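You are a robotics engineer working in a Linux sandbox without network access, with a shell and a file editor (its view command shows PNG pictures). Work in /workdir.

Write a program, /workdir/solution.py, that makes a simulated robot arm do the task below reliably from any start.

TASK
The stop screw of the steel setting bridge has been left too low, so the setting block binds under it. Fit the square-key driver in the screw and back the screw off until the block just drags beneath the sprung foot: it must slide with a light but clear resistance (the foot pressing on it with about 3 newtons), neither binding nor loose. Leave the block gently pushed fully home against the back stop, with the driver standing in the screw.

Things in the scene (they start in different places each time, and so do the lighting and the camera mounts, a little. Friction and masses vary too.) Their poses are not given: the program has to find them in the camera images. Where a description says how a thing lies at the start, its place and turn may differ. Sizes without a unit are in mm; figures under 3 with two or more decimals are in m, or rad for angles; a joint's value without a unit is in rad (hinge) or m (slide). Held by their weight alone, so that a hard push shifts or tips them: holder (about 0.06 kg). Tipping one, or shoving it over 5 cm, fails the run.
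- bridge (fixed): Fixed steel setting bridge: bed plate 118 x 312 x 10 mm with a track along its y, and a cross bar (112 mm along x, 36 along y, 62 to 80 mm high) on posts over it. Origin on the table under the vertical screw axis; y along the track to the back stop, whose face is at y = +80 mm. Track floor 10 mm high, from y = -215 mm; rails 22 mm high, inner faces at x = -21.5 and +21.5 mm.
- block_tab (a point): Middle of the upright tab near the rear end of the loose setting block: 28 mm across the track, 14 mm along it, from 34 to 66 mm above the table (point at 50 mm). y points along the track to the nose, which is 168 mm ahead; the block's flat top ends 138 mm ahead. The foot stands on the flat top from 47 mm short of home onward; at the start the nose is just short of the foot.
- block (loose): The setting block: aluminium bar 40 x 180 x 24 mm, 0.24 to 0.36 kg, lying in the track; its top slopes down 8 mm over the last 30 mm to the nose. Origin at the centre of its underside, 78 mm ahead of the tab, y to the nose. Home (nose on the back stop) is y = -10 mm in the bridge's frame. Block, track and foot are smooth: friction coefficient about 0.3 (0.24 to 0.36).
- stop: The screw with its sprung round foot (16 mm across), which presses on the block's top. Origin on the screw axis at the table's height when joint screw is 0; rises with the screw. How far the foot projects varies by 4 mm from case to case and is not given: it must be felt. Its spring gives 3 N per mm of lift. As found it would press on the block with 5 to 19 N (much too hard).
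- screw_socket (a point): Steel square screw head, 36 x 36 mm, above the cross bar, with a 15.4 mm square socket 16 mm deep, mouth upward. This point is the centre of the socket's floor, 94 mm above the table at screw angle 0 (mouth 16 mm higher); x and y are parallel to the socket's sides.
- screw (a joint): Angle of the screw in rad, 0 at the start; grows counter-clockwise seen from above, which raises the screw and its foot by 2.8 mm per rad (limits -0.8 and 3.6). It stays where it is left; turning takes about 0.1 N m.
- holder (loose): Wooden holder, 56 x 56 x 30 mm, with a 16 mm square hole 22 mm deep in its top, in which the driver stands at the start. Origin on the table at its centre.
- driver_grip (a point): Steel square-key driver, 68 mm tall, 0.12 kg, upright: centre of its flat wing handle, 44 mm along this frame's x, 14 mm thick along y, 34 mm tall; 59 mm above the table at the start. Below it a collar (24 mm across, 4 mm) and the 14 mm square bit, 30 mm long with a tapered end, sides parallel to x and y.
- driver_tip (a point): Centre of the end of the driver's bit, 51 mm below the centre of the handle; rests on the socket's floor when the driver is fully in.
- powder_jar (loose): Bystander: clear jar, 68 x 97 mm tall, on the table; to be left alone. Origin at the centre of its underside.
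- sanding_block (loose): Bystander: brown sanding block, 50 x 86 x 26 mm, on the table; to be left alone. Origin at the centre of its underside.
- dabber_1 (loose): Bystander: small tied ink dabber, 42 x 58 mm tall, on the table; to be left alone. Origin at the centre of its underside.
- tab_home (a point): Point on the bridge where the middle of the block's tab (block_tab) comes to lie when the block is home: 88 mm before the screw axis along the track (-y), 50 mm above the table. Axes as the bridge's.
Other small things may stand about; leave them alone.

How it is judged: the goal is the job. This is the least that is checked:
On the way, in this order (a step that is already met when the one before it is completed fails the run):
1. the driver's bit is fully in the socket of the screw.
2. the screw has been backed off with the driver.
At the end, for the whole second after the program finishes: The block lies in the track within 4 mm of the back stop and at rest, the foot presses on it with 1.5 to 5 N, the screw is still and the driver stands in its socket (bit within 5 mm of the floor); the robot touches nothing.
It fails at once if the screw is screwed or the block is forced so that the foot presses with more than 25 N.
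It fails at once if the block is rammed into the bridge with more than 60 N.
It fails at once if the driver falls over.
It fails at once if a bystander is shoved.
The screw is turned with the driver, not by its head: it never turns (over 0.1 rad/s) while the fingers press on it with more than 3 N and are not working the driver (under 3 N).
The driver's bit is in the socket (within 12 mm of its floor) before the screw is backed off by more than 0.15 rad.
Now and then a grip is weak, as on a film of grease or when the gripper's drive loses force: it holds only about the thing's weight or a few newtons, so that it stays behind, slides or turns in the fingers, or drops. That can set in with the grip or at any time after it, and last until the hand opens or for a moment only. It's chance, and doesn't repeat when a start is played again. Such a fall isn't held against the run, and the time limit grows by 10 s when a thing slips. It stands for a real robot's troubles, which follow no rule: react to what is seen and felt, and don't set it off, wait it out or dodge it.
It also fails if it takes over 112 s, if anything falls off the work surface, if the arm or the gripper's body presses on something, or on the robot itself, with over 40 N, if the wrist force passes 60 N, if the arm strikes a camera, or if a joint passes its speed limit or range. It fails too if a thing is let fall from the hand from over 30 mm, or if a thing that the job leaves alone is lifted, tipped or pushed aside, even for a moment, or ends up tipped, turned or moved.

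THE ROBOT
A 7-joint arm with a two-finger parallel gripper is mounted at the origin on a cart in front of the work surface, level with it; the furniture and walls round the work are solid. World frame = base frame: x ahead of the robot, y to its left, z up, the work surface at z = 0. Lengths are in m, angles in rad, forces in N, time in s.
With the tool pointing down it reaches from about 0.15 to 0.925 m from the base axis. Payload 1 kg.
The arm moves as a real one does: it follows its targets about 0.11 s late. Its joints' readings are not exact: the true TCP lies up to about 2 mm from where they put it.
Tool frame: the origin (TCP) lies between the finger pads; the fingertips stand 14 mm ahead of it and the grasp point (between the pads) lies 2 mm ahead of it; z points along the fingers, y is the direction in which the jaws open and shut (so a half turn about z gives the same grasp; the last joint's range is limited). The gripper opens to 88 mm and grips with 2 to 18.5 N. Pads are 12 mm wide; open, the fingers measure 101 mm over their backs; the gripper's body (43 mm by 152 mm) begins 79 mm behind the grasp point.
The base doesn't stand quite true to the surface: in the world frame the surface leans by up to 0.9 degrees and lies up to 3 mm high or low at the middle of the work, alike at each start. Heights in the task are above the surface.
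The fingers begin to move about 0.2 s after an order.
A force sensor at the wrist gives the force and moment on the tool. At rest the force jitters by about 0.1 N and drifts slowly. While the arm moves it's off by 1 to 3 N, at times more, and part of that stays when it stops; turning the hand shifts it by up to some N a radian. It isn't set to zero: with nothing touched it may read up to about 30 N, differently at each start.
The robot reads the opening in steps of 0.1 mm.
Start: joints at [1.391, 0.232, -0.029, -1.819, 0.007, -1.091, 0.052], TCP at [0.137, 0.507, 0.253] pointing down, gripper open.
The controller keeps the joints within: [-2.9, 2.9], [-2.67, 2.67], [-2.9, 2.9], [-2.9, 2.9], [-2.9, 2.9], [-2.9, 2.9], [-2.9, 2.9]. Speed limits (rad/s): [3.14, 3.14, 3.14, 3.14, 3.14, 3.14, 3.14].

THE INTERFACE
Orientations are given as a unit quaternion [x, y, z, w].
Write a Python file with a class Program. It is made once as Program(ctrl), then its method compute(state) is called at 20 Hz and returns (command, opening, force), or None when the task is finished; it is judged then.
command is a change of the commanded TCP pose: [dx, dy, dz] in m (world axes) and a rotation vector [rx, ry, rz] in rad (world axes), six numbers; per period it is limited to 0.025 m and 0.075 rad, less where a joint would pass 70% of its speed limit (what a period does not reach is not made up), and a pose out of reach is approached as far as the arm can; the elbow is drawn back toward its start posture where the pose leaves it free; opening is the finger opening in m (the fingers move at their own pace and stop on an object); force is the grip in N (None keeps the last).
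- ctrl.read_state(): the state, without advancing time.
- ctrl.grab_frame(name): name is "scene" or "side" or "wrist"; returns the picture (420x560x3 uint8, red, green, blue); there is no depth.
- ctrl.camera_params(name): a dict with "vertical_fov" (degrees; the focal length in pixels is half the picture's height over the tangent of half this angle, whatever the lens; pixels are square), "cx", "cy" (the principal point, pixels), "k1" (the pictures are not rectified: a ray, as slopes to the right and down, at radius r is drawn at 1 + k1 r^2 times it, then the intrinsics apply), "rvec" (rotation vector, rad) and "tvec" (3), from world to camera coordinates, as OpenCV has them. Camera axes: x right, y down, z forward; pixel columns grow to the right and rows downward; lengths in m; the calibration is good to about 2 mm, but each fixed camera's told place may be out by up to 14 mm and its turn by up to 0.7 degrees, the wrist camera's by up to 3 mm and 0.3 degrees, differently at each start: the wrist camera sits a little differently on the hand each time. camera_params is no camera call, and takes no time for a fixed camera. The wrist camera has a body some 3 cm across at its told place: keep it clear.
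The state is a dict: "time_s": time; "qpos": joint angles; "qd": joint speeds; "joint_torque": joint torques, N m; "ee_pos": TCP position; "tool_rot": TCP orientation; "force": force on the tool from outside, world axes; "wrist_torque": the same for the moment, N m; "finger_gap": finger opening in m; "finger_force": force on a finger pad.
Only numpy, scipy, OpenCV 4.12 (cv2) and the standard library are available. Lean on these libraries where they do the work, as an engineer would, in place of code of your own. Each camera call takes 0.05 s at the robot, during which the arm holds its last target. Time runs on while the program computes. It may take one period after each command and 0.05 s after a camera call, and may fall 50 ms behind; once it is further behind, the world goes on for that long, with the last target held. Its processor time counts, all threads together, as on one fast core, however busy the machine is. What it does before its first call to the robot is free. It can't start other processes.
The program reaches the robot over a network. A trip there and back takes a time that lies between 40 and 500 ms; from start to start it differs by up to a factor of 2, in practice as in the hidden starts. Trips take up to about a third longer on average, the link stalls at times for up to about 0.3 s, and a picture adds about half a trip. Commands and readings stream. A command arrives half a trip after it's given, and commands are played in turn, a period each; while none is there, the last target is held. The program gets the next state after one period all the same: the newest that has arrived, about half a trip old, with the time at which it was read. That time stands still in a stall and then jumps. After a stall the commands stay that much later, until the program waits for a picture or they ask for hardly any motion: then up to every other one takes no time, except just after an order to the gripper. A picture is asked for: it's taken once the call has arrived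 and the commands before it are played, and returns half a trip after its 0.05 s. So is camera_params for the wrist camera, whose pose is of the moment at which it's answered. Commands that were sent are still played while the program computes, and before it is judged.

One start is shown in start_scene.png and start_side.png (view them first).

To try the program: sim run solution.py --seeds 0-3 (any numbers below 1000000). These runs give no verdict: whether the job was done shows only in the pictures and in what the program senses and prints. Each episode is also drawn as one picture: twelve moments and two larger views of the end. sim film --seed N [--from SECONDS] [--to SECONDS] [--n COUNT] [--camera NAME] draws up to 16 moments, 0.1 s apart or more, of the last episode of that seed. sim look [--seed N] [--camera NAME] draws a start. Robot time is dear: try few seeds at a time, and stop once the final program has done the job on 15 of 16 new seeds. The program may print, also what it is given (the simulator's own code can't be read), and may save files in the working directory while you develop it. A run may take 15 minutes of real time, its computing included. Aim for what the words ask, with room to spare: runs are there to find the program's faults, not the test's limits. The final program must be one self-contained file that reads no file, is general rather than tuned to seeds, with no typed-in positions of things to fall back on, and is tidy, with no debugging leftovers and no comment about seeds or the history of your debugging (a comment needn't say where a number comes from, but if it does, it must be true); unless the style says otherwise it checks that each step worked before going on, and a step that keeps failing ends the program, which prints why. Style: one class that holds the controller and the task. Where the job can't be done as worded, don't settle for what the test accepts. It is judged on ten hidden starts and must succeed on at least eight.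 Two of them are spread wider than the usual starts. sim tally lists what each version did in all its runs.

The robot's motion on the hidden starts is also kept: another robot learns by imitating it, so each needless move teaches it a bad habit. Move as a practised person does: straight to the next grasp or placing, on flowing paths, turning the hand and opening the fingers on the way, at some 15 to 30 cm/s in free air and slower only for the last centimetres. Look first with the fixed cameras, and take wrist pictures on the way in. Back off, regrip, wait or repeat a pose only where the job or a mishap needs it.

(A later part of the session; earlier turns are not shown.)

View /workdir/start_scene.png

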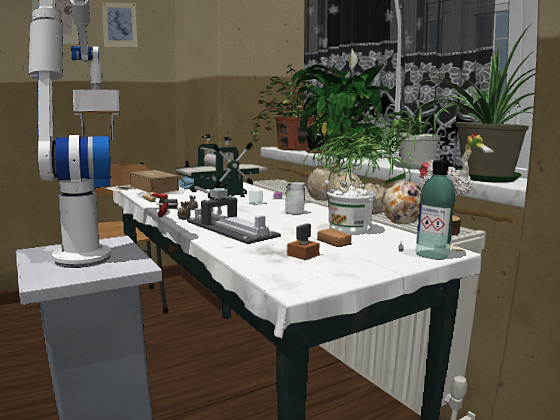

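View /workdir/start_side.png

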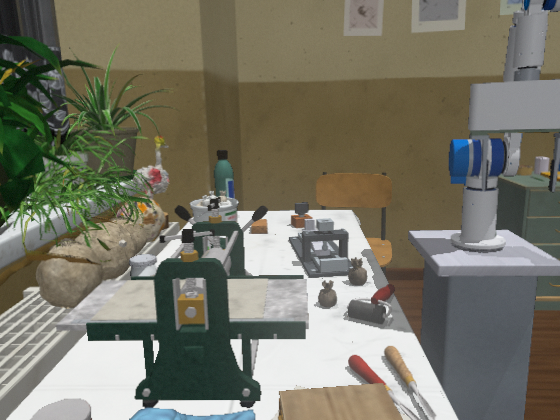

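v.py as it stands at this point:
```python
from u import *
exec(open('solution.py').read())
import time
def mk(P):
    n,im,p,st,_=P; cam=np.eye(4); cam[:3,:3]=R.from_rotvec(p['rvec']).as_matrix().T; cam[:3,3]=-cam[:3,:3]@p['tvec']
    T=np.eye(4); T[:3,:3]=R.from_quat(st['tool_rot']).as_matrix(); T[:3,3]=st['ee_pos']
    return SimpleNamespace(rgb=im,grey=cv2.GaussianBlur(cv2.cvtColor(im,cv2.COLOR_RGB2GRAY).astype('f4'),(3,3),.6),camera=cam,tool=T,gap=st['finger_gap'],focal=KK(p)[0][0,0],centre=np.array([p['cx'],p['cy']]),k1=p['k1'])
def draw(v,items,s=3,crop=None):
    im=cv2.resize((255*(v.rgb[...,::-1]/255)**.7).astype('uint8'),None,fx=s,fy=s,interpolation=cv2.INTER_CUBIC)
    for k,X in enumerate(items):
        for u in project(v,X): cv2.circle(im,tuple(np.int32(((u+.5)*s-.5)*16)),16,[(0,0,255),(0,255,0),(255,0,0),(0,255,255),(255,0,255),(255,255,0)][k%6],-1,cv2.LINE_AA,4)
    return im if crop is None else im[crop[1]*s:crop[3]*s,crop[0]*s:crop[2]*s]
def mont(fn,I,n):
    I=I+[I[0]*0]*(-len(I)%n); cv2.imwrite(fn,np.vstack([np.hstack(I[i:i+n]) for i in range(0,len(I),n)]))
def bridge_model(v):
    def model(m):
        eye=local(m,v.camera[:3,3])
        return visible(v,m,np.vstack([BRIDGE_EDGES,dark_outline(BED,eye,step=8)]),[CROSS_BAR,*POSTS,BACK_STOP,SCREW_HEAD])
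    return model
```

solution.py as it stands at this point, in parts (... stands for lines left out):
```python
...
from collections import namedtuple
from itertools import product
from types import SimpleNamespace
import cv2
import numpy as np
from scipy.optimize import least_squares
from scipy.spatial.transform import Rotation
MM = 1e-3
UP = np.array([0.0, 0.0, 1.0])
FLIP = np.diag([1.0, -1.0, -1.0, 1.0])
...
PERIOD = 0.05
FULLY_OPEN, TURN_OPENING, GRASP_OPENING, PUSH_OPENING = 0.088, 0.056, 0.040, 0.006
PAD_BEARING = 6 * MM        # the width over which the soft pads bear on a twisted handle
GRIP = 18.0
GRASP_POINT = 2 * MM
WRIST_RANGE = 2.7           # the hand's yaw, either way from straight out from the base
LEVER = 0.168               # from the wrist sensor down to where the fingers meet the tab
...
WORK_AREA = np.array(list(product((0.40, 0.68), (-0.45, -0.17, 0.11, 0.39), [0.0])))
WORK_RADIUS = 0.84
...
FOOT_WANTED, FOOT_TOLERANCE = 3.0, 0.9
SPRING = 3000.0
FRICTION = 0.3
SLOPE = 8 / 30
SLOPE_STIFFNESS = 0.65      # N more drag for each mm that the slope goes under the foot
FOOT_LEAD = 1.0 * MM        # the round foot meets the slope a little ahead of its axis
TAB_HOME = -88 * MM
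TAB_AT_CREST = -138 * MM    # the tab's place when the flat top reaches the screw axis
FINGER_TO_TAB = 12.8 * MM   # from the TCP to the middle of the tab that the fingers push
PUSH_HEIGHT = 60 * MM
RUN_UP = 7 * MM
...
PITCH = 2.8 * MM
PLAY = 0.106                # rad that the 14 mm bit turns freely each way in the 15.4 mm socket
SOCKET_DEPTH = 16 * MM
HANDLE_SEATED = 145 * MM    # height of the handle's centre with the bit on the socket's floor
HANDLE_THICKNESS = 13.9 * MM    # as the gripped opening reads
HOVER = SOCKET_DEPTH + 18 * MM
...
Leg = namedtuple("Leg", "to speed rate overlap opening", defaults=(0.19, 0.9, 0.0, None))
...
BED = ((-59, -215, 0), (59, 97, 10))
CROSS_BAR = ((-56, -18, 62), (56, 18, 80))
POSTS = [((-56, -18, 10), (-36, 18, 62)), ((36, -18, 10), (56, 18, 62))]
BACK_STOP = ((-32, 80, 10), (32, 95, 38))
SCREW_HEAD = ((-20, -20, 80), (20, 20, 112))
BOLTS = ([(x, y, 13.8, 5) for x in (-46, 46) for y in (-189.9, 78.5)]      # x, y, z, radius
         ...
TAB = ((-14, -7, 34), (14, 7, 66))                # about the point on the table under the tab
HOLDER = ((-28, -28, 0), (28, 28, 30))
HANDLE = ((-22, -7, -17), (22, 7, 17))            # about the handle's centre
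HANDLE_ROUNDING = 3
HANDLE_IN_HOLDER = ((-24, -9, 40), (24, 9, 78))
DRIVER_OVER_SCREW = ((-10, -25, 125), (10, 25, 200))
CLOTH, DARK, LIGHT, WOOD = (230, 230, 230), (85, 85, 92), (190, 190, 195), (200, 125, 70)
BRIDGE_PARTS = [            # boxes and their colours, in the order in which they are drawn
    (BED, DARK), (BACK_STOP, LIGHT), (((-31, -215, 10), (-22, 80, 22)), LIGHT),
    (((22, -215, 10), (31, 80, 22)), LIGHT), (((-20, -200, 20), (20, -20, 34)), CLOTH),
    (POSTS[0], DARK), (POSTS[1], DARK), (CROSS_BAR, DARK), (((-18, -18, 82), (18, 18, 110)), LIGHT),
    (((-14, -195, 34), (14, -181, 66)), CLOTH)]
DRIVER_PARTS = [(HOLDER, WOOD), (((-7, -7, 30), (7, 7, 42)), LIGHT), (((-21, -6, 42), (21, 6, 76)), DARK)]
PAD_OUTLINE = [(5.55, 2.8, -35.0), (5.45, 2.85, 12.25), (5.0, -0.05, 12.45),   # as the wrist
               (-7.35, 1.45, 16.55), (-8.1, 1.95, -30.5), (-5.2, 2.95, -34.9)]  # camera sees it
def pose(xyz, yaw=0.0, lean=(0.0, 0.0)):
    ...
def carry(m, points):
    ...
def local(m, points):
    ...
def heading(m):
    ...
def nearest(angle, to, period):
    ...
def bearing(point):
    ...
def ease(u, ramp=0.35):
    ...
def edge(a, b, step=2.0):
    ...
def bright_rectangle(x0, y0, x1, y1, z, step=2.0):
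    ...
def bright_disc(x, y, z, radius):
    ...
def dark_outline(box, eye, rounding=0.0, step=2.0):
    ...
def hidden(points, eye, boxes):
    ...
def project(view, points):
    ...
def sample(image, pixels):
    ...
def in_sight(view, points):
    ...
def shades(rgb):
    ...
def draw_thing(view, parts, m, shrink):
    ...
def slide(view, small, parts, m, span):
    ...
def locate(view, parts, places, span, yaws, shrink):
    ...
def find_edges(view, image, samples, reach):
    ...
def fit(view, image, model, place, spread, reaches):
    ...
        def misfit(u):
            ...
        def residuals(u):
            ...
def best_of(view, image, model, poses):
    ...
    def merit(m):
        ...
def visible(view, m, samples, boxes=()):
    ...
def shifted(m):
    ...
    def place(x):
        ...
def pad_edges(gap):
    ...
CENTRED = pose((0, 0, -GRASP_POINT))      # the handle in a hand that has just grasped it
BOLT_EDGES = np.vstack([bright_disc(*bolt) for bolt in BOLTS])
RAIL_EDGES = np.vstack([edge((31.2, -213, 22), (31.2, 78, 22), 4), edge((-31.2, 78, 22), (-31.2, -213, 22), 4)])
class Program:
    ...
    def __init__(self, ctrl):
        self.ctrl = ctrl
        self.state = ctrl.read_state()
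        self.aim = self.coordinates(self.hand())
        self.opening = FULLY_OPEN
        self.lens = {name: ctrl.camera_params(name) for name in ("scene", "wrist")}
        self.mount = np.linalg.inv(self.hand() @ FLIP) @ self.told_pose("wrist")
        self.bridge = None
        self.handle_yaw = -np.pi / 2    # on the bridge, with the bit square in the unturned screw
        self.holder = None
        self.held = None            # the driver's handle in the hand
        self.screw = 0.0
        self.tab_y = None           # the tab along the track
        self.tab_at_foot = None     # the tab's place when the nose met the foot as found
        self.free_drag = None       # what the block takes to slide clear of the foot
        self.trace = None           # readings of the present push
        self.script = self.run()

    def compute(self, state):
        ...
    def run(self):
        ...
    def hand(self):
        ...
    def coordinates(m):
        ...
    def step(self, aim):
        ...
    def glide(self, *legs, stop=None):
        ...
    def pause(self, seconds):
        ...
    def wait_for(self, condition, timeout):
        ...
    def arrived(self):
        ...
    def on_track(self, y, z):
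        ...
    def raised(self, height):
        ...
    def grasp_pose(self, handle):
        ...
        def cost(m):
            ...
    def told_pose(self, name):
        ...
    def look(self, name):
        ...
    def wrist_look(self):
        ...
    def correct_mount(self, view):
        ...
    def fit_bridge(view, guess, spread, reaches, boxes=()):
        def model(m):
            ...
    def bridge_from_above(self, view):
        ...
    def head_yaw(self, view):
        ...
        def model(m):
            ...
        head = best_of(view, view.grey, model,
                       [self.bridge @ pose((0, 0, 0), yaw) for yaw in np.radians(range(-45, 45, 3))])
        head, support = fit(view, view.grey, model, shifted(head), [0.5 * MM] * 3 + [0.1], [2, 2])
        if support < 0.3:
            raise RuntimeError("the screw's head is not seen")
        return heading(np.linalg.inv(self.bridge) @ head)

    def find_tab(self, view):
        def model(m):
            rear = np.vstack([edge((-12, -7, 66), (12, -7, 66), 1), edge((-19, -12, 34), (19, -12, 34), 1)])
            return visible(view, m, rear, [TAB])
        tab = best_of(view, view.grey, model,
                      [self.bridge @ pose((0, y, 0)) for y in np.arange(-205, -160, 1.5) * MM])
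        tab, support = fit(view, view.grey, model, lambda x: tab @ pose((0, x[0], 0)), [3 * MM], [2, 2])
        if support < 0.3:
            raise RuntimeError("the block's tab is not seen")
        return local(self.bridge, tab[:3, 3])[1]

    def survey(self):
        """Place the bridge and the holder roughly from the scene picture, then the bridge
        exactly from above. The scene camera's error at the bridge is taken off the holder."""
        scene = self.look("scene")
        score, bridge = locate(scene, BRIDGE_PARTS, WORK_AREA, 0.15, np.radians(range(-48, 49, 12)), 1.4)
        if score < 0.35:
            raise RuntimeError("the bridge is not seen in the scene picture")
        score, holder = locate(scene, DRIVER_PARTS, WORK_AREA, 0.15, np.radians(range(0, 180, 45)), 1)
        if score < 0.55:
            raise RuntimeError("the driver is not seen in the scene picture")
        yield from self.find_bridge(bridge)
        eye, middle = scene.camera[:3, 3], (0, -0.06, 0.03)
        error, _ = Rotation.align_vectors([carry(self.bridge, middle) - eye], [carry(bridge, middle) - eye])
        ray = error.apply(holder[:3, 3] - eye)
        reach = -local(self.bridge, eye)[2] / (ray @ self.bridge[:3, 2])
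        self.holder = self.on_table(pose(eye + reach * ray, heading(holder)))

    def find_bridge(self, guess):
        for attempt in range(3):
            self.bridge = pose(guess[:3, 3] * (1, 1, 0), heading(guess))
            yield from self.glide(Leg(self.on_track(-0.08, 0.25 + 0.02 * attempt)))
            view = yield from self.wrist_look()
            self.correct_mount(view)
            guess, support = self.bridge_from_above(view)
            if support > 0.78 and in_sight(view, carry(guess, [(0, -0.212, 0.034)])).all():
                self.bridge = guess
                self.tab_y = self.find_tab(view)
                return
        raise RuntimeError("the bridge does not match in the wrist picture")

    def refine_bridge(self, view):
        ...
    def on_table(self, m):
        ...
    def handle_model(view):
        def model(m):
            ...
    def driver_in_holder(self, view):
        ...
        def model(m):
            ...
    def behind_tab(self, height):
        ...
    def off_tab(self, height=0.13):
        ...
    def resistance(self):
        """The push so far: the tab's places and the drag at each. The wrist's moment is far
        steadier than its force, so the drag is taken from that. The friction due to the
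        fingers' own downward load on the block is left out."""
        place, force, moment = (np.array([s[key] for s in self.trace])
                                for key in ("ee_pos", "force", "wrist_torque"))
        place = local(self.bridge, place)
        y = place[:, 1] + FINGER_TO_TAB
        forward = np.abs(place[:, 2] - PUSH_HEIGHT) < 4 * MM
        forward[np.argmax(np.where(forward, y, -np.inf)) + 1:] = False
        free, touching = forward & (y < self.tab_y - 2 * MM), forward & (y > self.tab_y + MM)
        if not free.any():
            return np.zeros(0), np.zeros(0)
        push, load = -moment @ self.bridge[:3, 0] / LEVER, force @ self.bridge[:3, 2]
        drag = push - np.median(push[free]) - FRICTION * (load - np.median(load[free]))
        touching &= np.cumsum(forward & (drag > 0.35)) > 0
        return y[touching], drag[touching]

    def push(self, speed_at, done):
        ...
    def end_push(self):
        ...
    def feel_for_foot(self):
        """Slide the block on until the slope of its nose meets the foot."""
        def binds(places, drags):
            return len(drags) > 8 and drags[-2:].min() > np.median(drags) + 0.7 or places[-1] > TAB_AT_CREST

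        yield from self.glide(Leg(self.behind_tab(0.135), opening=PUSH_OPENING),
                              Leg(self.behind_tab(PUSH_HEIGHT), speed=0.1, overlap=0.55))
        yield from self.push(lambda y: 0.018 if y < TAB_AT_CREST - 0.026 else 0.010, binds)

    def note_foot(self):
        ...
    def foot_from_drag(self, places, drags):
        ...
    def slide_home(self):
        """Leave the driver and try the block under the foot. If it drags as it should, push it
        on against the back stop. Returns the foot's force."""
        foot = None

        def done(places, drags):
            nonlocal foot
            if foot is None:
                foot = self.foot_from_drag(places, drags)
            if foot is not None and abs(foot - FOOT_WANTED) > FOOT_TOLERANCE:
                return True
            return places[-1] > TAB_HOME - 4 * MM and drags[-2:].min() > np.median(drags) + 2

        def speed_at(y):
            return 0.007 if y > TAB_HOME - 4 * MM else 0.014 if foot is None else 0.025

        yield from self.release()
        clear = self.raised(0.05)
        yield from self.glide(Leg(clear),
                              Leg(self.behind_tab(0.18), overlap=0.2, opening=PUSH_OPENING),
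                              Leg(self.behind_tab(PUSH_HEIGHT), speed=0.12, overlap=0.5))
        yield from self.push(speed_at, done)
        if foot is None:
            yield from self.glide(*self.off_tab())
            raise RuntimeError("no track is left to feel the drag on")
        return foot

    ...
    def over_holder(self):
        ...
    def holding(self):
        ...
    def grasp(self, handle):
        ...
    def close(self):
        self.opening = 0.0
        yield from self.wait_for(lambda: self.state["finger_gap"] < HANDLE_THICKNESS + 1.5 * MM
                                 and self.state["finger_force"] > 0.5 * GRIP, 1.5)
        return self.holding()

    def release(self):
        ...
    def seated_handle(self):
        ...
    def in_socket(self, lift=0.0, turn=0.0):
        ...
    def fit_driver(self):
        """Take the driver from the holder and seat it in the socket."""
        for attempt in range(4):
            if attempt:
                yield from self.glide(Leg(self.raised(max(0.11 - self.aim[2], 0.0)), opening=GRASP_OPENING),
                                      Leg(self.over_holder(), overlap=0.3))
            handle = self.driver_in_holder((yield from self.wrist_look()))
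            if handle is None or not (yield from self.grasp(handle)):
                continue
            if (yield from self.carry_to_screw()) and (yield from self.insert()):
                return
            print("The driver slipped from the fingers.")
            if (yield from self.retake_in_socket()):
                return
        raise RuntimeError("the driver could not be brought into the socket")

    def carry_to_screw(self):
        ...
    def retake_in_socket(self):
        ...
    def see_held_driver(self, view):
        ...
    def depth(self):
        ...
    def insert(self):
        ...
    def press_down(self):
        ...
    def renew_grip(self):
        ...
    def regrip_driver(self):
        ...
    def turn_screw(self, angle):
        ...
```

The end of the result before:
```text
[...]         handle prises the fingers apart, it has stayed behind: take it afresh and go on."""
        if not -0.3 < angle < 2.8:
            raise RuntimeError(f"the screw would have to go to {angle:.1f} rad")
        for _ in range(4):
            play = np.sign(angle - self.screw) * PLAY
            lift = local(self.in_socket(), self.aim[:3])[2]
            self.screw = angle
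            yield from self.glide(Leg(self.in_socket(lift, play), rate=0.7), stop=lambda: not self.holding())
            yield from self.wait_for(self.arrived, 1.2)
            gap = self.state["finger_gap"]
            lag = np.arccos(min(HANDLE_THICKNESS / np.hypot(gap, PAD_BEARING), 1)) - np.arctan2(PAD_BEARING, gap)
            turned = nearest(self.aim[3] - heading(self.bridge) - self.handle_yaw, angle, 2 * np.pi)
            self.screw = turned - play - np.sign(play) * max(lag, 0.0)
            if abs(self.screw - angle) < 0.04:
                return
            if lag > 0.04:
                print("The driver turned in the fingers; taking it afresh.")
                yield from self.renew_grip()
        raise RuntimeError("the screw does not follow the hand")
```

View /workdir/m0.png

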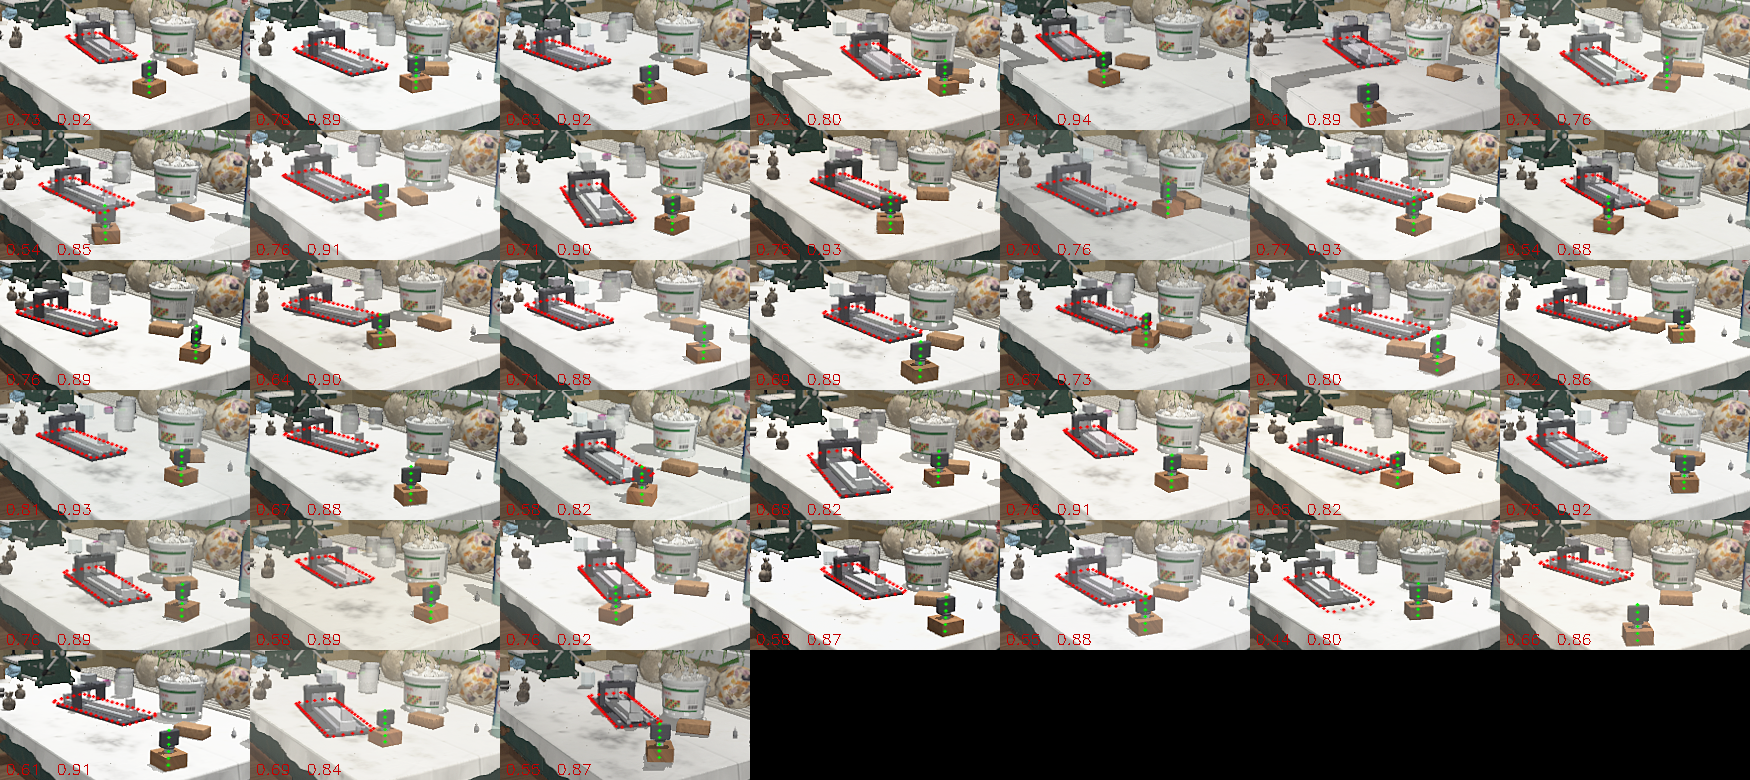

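```bash
cd /workdir; python - <<'E'
s=open('solution.py').read()
s=s.replace('''            if handle is None or not (yield from self.grasp(handle)):
                continue
''','''            if handle is None and attempt:
                raise RuntimeError("the driver is not standing in its holder; it may have fallen")
            if handle is None or not (yield from self.grasp(handle)):
                continue
''')
s=s.replace('self.state["finger_force"] > 0.5 * GRIP, 1.5)','self.state["finger_force"] > 1.0, 1.5)')
s=s.replace('''        self.handle_yaw = -np.pi / 2    # on the bridge, with the bit square in the unturned screw
        self.holder = None
''','''        self.holder = None
''').replace('''        self.screw = 0.0
''','''        self.screw = 0.0
        self.handle_yaw = -np.pi / 2    # on the bridge, with the bit square in the unturned screw
''')
s=s.replace('''        clear = self.raised(0.05)
        yield from self.glide(Leg(clear),''','''        yield from self.glide(Leg(self.raised(0.05)),''')
open('solution.py','w').write(s)
import re
for n in re.findall(r'^(?:def )?([A-Za-z_]+)(?: =|\()',s,re.M)+re.findall(r'    def (\w+)',s):
    if len(re.findall(r'\b'+n+r'\b',s))<2: print('unused',n)
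print(max(map(len,s.split('\n'))),s.count('\n'))
E
sed -n '1,85p' solution.py; sim run solution.py --seeds 300-307 | grep -v drawn
```

```text
unused __init__
unused compute
113 889
"""Set the bridge's stop screw so that the block just drags, and leave the block home."""
from collections import namedtuple
from itertools import product
from types import SimpleNamespace

import cv2
import numpy as np
from scipy.optimize import least_squares
from scipy.spatial.transform import Rotation

MM = 1e-3
UP = np.array([0.0, 0.0, 1.0])
FLIP = np.diag([1.0, -1.0, -1.0, 1.0])

# The robot.
PERIOD = 0.05
FULLY_OPEN, TURN_OPENING, GRASP_OPENING, PUSH_OPENING = 0.088, 0.056, 0.040, 0.006
PAD_BEARING = 6 * MM        # the width over which the soft pads bear on a twisted handle
GRIP = 18.0
GRASP_POINT = 2 * MM
WRIST_RANGE = 2.7           # the hand's yaw, either way from straight out from the base
LEVER = 0.168               # from the wrist sensor down to where the fingers meet the tab
# The part of the reach in which things are sought, as the centres of 0.3 m squares.
WORK_AREA = np.array(list(product((0.40, 0.68), (-0.45, -0.17, 0.11, 0.39), [0.0])))
WORK_RADIUS = 0.84

# The block and the foot.
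FOOT_WANTED, FOOT_TOLERANCE = 3.0, 0.9
SPRING = 3000.0
FRICTION = 0.3
SLOPE = 8 / 30
SLOPE_STIFFNESS = 0.65      # N more drag for each mm that the slope goes under the foot
FOOT_LEAD = 1.0 * MM        # the round foot meets the slope a little ahead of its axis
TAB_HOME = -88 * MM
TAB_AT_CREST = -138 * MM    # the tab's place when the flat top reaches the screw axis
FINGER_TO_TAB = 12.8 * MM   # from the TCP to the middle of the tab that the fingers push
PUSH_HEIGHT = 60 * MM
RUN_UP = 7 * MM

# The screw and the driver.
PITCH = 2.8 * MM
PLAY = 0.106                # rad that the 14 mm bit turns freely each way in the 15.4 mm socket
SOCKET_DEPTH = 16 * MM
HANDLE_SEATED = 145 * MM    # height of the handle's centre with the bit on the socket's floor
HANDLE_THICKNESS = 13.9 * MM    # as the gripped opening reads
HOVER = SOCKET_DEPTH + 18 * MM

# One stretch of a path: the hand's goal, mean speed (m/s) and turn rate (rad/s), the seconds
# by which it begins before the path so far has ended, and a finger opening ordered then.
Leg = namedtuple("Leg", "to speed rate overlap opening", defaults=(0.19, 0.9, 0.0, None))

# Shapes, in mm. A box is its low corner and its high corner.
BED = ((-59, -215, 0), (59, 97, 10))
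CROSS_BAR = ((-56, -18, 62), (56, 18, 80))
POSTS = [((-56, -18, 10), (-36, 18, 62)), ((36, -18, 10), (56, 18, 62))]
BACK_STOP = ((-32, 80, 10), (32, 95, 38))
SCREW_HEAD = ((-20, -20, 80), (20, 20, 112))
BOLTS = ([(x, y, 13.8, 5) for x in (-46, 46) for y in (-189.9, 78.5)]      # x, y, z, radius
         + [(x, y, 85.3, 3.7) for x in (-47, 47) for y in (-10, 10)])
TAB = ((-14, -7, 34), (14, 7, 66))                # about the point on the table under the tab
HOLDER = ((-28, -28, 0), (28, 28, 30))
HANDLE = ((-22, -7, -17), (22, 7, 17))            # about the handle's centre
HANDLE_ROUNDING = 3
HANDLE_IN_HOLDER = ((-24, -9, 40), (24, 9, 78))
DRIVER_OVER_SCREW = ((-10, -25, 125), (10, 25, 200))
CLOTH, DARK, LIGHT, WOOD = (230, 230, 230), (85, 85, 92), (190, 190, 195), (200, 125, 70)
BRIDGE_PARTS = [            # boxes and their colours, in the order in which they are drawn
    (BED, DARK), (BACK_STOP, LIGHT), (((-31, -215, 10), (-22, 80, 22)), LIGHT),
    (((22, -215, 10), (31, 80, 22)), LIGHT), (((-20, -200, 20), (20, -20, 34)), CLOTH),
    (POSTS[0], DARK), (POSTS[1], DARK), (CROSS_BAR, DARK), (((-18, -18, 82), (18, 18, 110)), LIGHT),
    (((-14, -195, 34), (14, -181, 66)), CLOTH)]
DRIVER_PARTS = [(HOLDER, WOOD), (((-7, -7, 30), (7, 7, 42)), LIGHT), (((-21, -6, 42), (21, 6, 76)), DARK)]
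PAD_OUTLINE = [(5.55, 2.8, -35.0), (5.45, 2.85, 12.25), (5.0, -0.05, 12.45),   # as the wrist
               (-7.35, 1.45, 16.55), (-8.1, 1.95, -30.5), (-5.2, 2.95, -34.9)]  # camera sees it


# ---------------------------------------------------------------- geometry
def pose(xyz, yaw=0.0, lean=(0.0, 0.0)):
    """4x4 transform: a turn about z, then a small lean about the world's x and y."""
    m = np.eye(4)
    c, s = np.cos(yaw), np.sin(yaw)
    m[:3, :3] = cv2.Rodrigues(np.array([*lean, 0.0]))[0] @ [[c, -s, 0], [s, c, 0], [0, 0, 1]]
    m[:3, 3] = xyz
    return m

seed 300: ran (33.39 s, 1.43 s of it while the program computed)
  peaks (forces smoothed over 0.04 s; joint_speed as a share of its limit): {'wrist_N': 11.79, 'joint_speed': 0.52}
  printed:
    As found, the foot would press with 12.0 N.
    Screw at 1.07 rad: the drag means 3.3 N under the foot.
    The block is home.
seed 301: ran (37.28 s, 1.52 s of it while the program computed)
  peaks (forces smoothed over 0.04 s; joint_speed as a share of its limit): {'wrist_N': 14.0, 'joint_speed': 0.57}
  printed:
    The driver slipped from the fingers.
    As found, the foot would press with 8.3 N.
    Screw at 0.63 rad: the drag means 2.8 N under the foot.
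    The block is home.
seed 302: ran (34.59 s, 1.37 s of it while the program computed)
  peaks (forces smoothed over 0.04 s; joint_speed as a share of its limit): {'wrist_N': 17.15, 'joint_speed': 0.53}
  printed:
    As found, the foot would press with 10.7 N.
    Screw at 0.92 rad: the drag means 3.4 N under the foot.
    The block is home.
seed 303: ran (34.42 s, 1.4 s of it while the program computed)
  peaks (forces smoothed over 0.04 s; joint_speed as a share of its limit): {'wrist_N': 14.36, 'joint_speed': 0.55}
  printed:
    As found, the foot would press with 16.8 N.
    Screw at 1.64 rad: the drag means 2.8 N under the foot.
    The block is home.
seed 304: ran (32.13 s, 1.42 s of it while the program computed)
  peaks (forces smoothed over 0.04 s; joint_speed as a share of its limit): {'wrist_N': 13.79, 'joint_speed': 0.5}
  printed:
    As found, the foot would press with 12.5 N.
    Screw at 1.13 rad: the drag means 3.0 N under the foot.
    The block is home.
seed 305: ran (36.45 s, 1.54 s of it while the program computed)
  peaks (forces smoothed over 0.04 s; joint_speed as a share of its limit): {'wrist_N': 14.76, 'joint_speed': 0.59}
  printed:
    As found, the foot would press with 15.2 N.
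    Screw at 1.46 rad: the drag means 3.1 N under the foot.
    The block is home.
seed 306: ran (34.73 s, 1.49 s of it while the program computed)
  peaks (forces smoothed over 0.04 s; joint_speed as a share of its limit): {'wrist_N': 9.81, 'joint_speed': 0.36}
  printed:
    As found, the foot would press with 16.4 N.
    Screw at 1.59 rad: the drag means 3.7 N under the foot.
    The block is home.
seed 307: ran (45.88 s, 1.32 s of it while the program computed)
  peaks (forces smoothed over 0.04 s; joint_speed as a share of its limit): {'wrist_N': 15.78, 'joint_speed': 0.5}
  printed:
    As found, the foot would press with 16.4 N.
    Screw at 1.60 rad: the drag means 4.2 N under the foot.
    Screw at 1.75 rad: the drag means 2.6 N under the foot.
    The block is home.
8 run
```

```bash
cd /workdir; sim run solution.py --seeds 308-315 | grep -v drawn; sim tally | tail -2; python -c "
import cv2,numpy as np,glob,os
I=[]
for s in range(300,316):
    f=max(glob.glob('pics/film_*_%d.png'%s),key=os.path.getmtime); im=cv2.imread(f); a=cv2.resize(im[675+160:675+320,600+200:600+420],None,fx=2,fy=2,interpolation=cv2.INTER_CUBIC); cv2.putText(a,str(s),(4,18),0,.6,(0,0,255),2); I.append(a)
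cv2.imwrite('m0.png',np.vstack([np.hstack(I[i:i+4]) for i in range(0,16,4)]))"; sim film --seed 301 --from 14 --to 21 --n 16 --camera wrist
```

View /workdir/m0.png

```text
seed 308: stopped at 7.57 s: the force at the wrist passed 60 N (7.57 s, 1.18 s of it while the program computed)
  peaks (forces smoothed over 0.04 s; joint_speed as a share of its limit): {'wrist_N': 62.63, 'joint_speed': 0.19}
seed 309: ran (32.87 s, 1.42 s of it while the program computed)
  peaks (forces smoothed over 0.04 s; joint_speed as a share of its limit): {'wrist_N': 14.65, 'joint_speed': 0.47}
  printed:
    The driver slid in the fingers; taking it afresh.
    As found, the foot would press with 6.2 N.
    Screw at 0.39 rad: the drag means 2.8 N under the foot.
    The block is home.
seed 310: ran (34.16 s, 1.4 s of it while the program computed)
  peaks (forces smoothed over 0.04 s; joint_speed as a share of its limit): {'wrist_N': 11.43, 'joint_speed': 0.5}
  printed:
    As found, the foot would press with 7.7 N.
    Screw at 0.56 rad: the drag means 3.5 N under the foot.
    The block is home.
seed 311: ran (32.79 s, 1.46 s of it while the program computed)
  peaks (forces smoothed over 0.04 s; joint_speed as a share of its limit): {'wrist_N': 11.86, 'joint_speed': 0.32}
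  printed:
    As found, the foot would press with 10.2 N.
    Screw at 0.86 rad: the drag means 3.2 N under the foot.
    The block is home.
seed 312: ran (34.28 s, 1.43 s of it while the program computed)
  peaks (forces smoothed over 0.04 s; joint_speed as a share of its limit): {'wrist_N': 12.47, 'joint_speed': 0.56}
  printed:
    As found, the foot would press with 11.7 N.
    Screw at 1.04 rad: the drag means 3.3 N under the foot.
    The block is home.
seed 313: ran (33.84 s, 1.43 s of it while the program computed)
  peaks (forces smoothed over 0.04 s; joint_speed as a share of its limit): {'wrist_N': 11.2, 'joint_speed': 0.33}
  printed:
    As found, the foot would press with 12.5 N.
    Screw at 1.14 rad: the drag means 2.8 N under the foot.
    The block is home.
seed 314: ran (32.02 s, 1.43 s of it while the program computed)
  peaks (forces smoothed over 0.04 s; joint_speed as a share of its limit): {'wrist_N': 12.29, 'joint_speed': 0.6}
  printed:
    As found, the foot would press with 10.8 N.
    Screw at 0.92 rad: the drag means 3.6 N under the foot.
    The block is home.
seed 315: ran (33.3 s, 1.42 s of it while the program computed)
  peaks (forces smoothed over 0.04 s; joint_speed as a share of its limit): {'wrist_N': 9.66, 'joint_speed': 0.39}
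  printed:
    As found, the foot would press with 7.5 N.
    Screw at 0.54 rad: the drag means 3.2 N under the foot.
    The block is home.
8 run
version 12, dev.py: 12 runs, on seeds 100-111; peak wrist force 16 N, highest fall 0 mm, largest shift of a thing to be left alone 1 mm
version 13, solution.py as it stands: 16 runs, on seeds 300-315; peak wrist force 63 N, highest fall 0 mm, largest shift of a thing to be left alone 2 mm
picture: /workdir/pics/part_1_301.png
```

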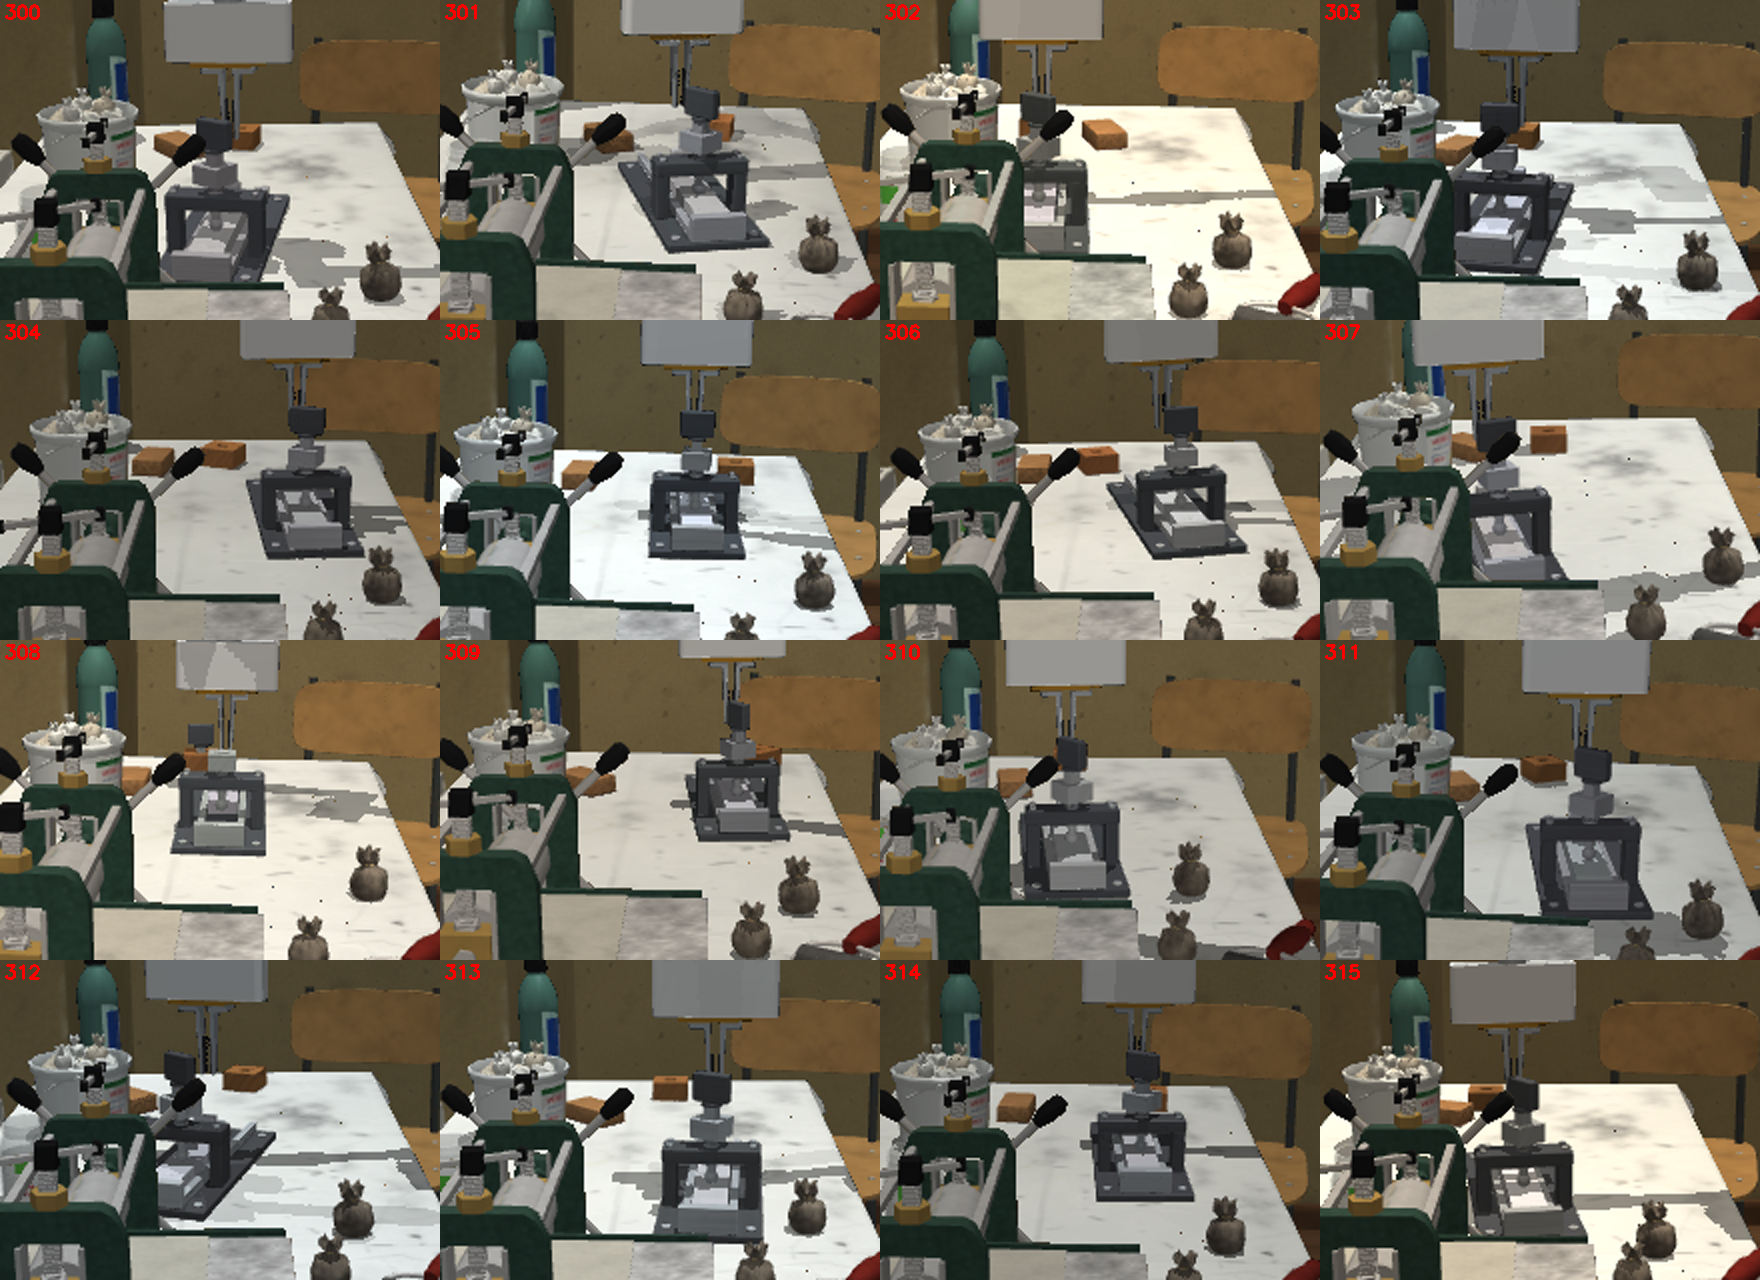

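```bash
cd /workdir; cat solution.py tail.txt > dev2.py; cat >> dev2.py <<'E'
_Q=Program
class Program(_Q):
    def run(s):
        yield from s.survey(); print('tab',s.tab_y)
E
mv d/r_* old/; sim run dev2.py --seeds 308 | grep -v drawn; python -c "
from v import *
L,V,T,b=pickle.load(open(glob.glob('d/r_*')[0],'rb')); v=V[1]; p=Program.__new__(Program); p.bridge=b; y=p.find_tab(v); print(y,local(b,v.camera[:3,3]))
t=b@pose((0,y,0)); u=project(v,t[:3,3]).astype(int)
cv2.imwrite('m0.png',draw(v,[carry(t,edge((-12,-7,66),(12,-7,66),3)[:,0]),carry(t,edge((-19,-12,34),(19,-12,34),3)[:,0])],8,(u[0]-60,u[1]-50,u[0]+60,u[1]+50)))
"; sim film --seed 309 --from 15 --to 22 --n 12 --camera wrist
```

View /workdir/m0.png

```text
seed 308: ran (7.84 s, 1.2 s of it while the program computed)
  peaks (forces smoothed over 0.04 s; joint_speed as a share of its limit): {'wrist_N': 1.09, 'joint_speed': 0.19}
  printed:
    tab -0.17771160558244148
    log 3405
1 run
-0.17771160558244148 [-0.0048 -0.1292  0.3857]
picture: /workdir/pics/part_2_309.png
```

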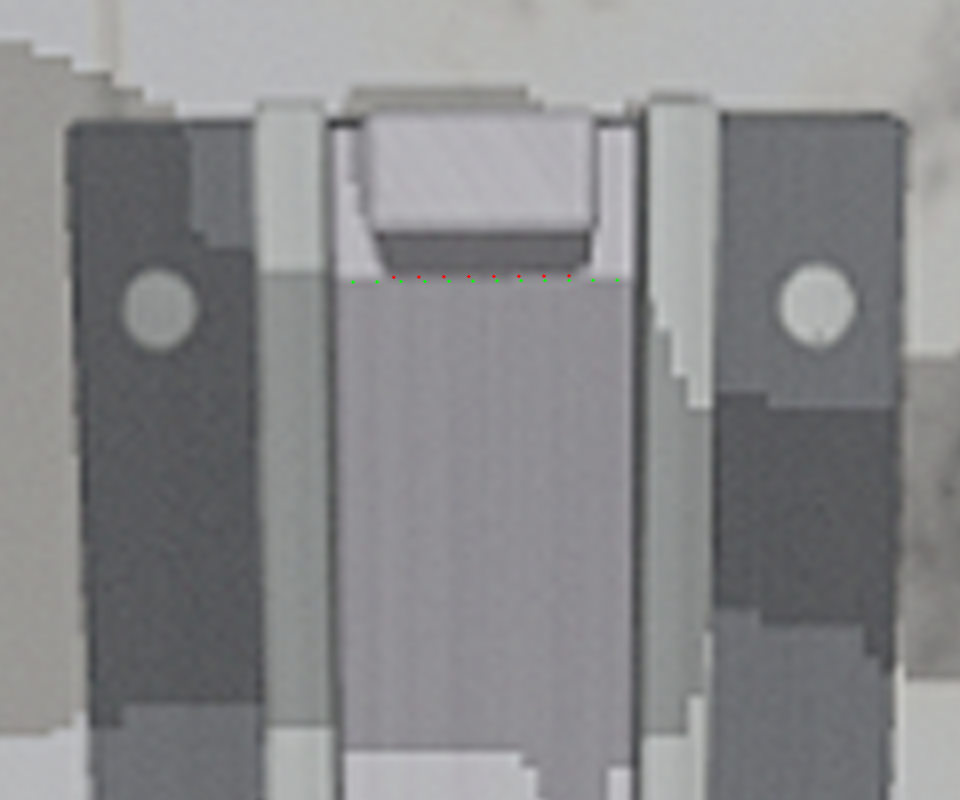

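```bash
cd /workdir; python - <<'E'
s=open('solution.py').read()
a=s.index("    def find_tab("); b=s.index("    def survey(")
s=s[:a]+s[b:]
s=s.replace('''            if support > 0.78 and in_sight(view, carry(guess, [(0, -0.212, 0.034)])).all():
                self.bridge = guess
                self.tab_y = self.find_tab(view)
''','''            if support > 0.78:
                self.bridge = guess
''')
s=s.replace("TAB = ((-14, -7, 34), (14, 7, 66))                # about the point on the table under the tab\n","")
s=s.replace("TAB_HOME = -88 * MM\n","TAB_HOME = -88 * MM\nTAB_REARMOST = -203 * MM    # the tab's place if the block's rear is at the end of the track\n")
s=s.replace("        self.tab_y = None           # the tab along the track\n","        self.tab_y = TAB_REARMOST   # the tab is known to lie no further back than this\n")
s=s.replace('''        drag = push - np.median(push[free]) - FRICTION * (load - np.median(load[free]))
        touching &= np.cumsum(forward & (drag > 0.35)) > 0
        return y[touching], drag[touching]''','''        push, load = push - np.median(push[free]), load - np.median(load[free])
        touching &= np.cumsum(touching & (push > 0.35)) > 0
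        return y[touching], (push - FRICTION * load)[touching]''')
s=s.replace('"""Slide the block on until the slope of its nose meets the foot."""','"""Come in at the end of the track and slide the block on until its nose meets the foot."""')
s=s.replace("0.018 if y < TAB_AT_CREST - 0.026 else 0.010","0.024 if y < TAB_AT_CREST - 0.028 else 0.010")
open('solution.py','w').write(s)
E
grep -n "TAB\b" solution.py; cat solution.py tail.txt > dev.py; sim run dev.py --seeds 308-309 | grep -v drawn; sim run dev.py --seeds 108 | grep -v drawn; python - <<'E'
from v import *
for f in sorted(glob.glob('d/r_*')):
    L,V,T,b=pickle.load(open(f,'rb'))
    if not T: continue
    p=Program.__new__(Program); p.see_held_driver([w for w in V if abs(w.gap-.014)<.001][0]); print(f,len(V),p.held[:3,3]*1000,T[0][0][:2],T[0][1][:6])
E
```

View /workdir/pics/part_2_309.png

```text
37:FINGER_TO_TAB = 12.8 * MM   # from the TCP to the middle of the tab that the fingers push
597:        return self.on_track(self.tab_y - FINGER_TO_TAB - RUN_UP, height)
611:        y = place[:, 1] + FINGER_TO_TAB
627:            speed += np.clip(speed_at(y + FINGER_TO_TAB) - speed, -0.004, 0.004)
633:            if y + FINGER_TO_TAB > TAB_HOME + 0.025 or (drags > 22).any():
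seed 308: ran (32.43 s, 1.38 s of it while the program computed)
  peaks (forces smoothed over 0.04 s; joint_speed as a share of its limit): {'wrist_N': 7.93, 'joint_speed': 0.55}
  printed:
    push -0.14701741019922682 None
    As found, the foot would press with 10.2 N.
    Screw at 0.85 rad: the drag means 3.5 N under the foot.
    push -0.08749922469761302 3.5468599331067963
    The block is home.
    log 3466
seed 309: ran (32.49 s, 1.41 s of it while the program computed)
  peaks (forces smoothed over 0.04 s; joint_speed as a share of its limit): {'wrist_N': 14.91, 'joint_speed': 0.47}
  printed:
    push -0.14243606333879366 None
    As found, the foot would press with 6.3 N.
    Screw at 0.39 rad: the drag means 3.1 N under the foot.
    push -0.08840764403410466 3.060494111418449
    The block is home.
    log 3465
2 run
seed 108: ran (34.33 s, 1.47 s of it while the program computed)
  peaks (forces smoothed over 0.04 s; joint_speed as a share of its limit): {'wrist_N': 12.99, 'joint_speed': 0.55}
  printed:
    push -0.1508370845853421 None
    As found, the foot would press with 14.3 N.
    Screw at 1.34 rad: the drag means 2.5 N under the foot.
    push -0.0885968515621651 2.5593159845925917
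    The block is home.
    log 3504
1 run
d/r_3465.pkl 5 [-1.341   0.     -4.9817] [-0.1883 -0.1869] [1.0292 1.2527 1.058  1.1076 1.1844 1.1411]
d/r_3466.pkl 5 [0.2667 0.     0.1966] [-0.1957 -0.1948] [1.1457 0.9643 0.9101 1.1251 0.9599 0.9934]
d/r_3504.pkl 5 [ 0.2561  0.     -1.4158] [-0.1958 -0.195 ] [1.1723 1.2057 1.1969 1.2344 1.1415 1.0442]
```

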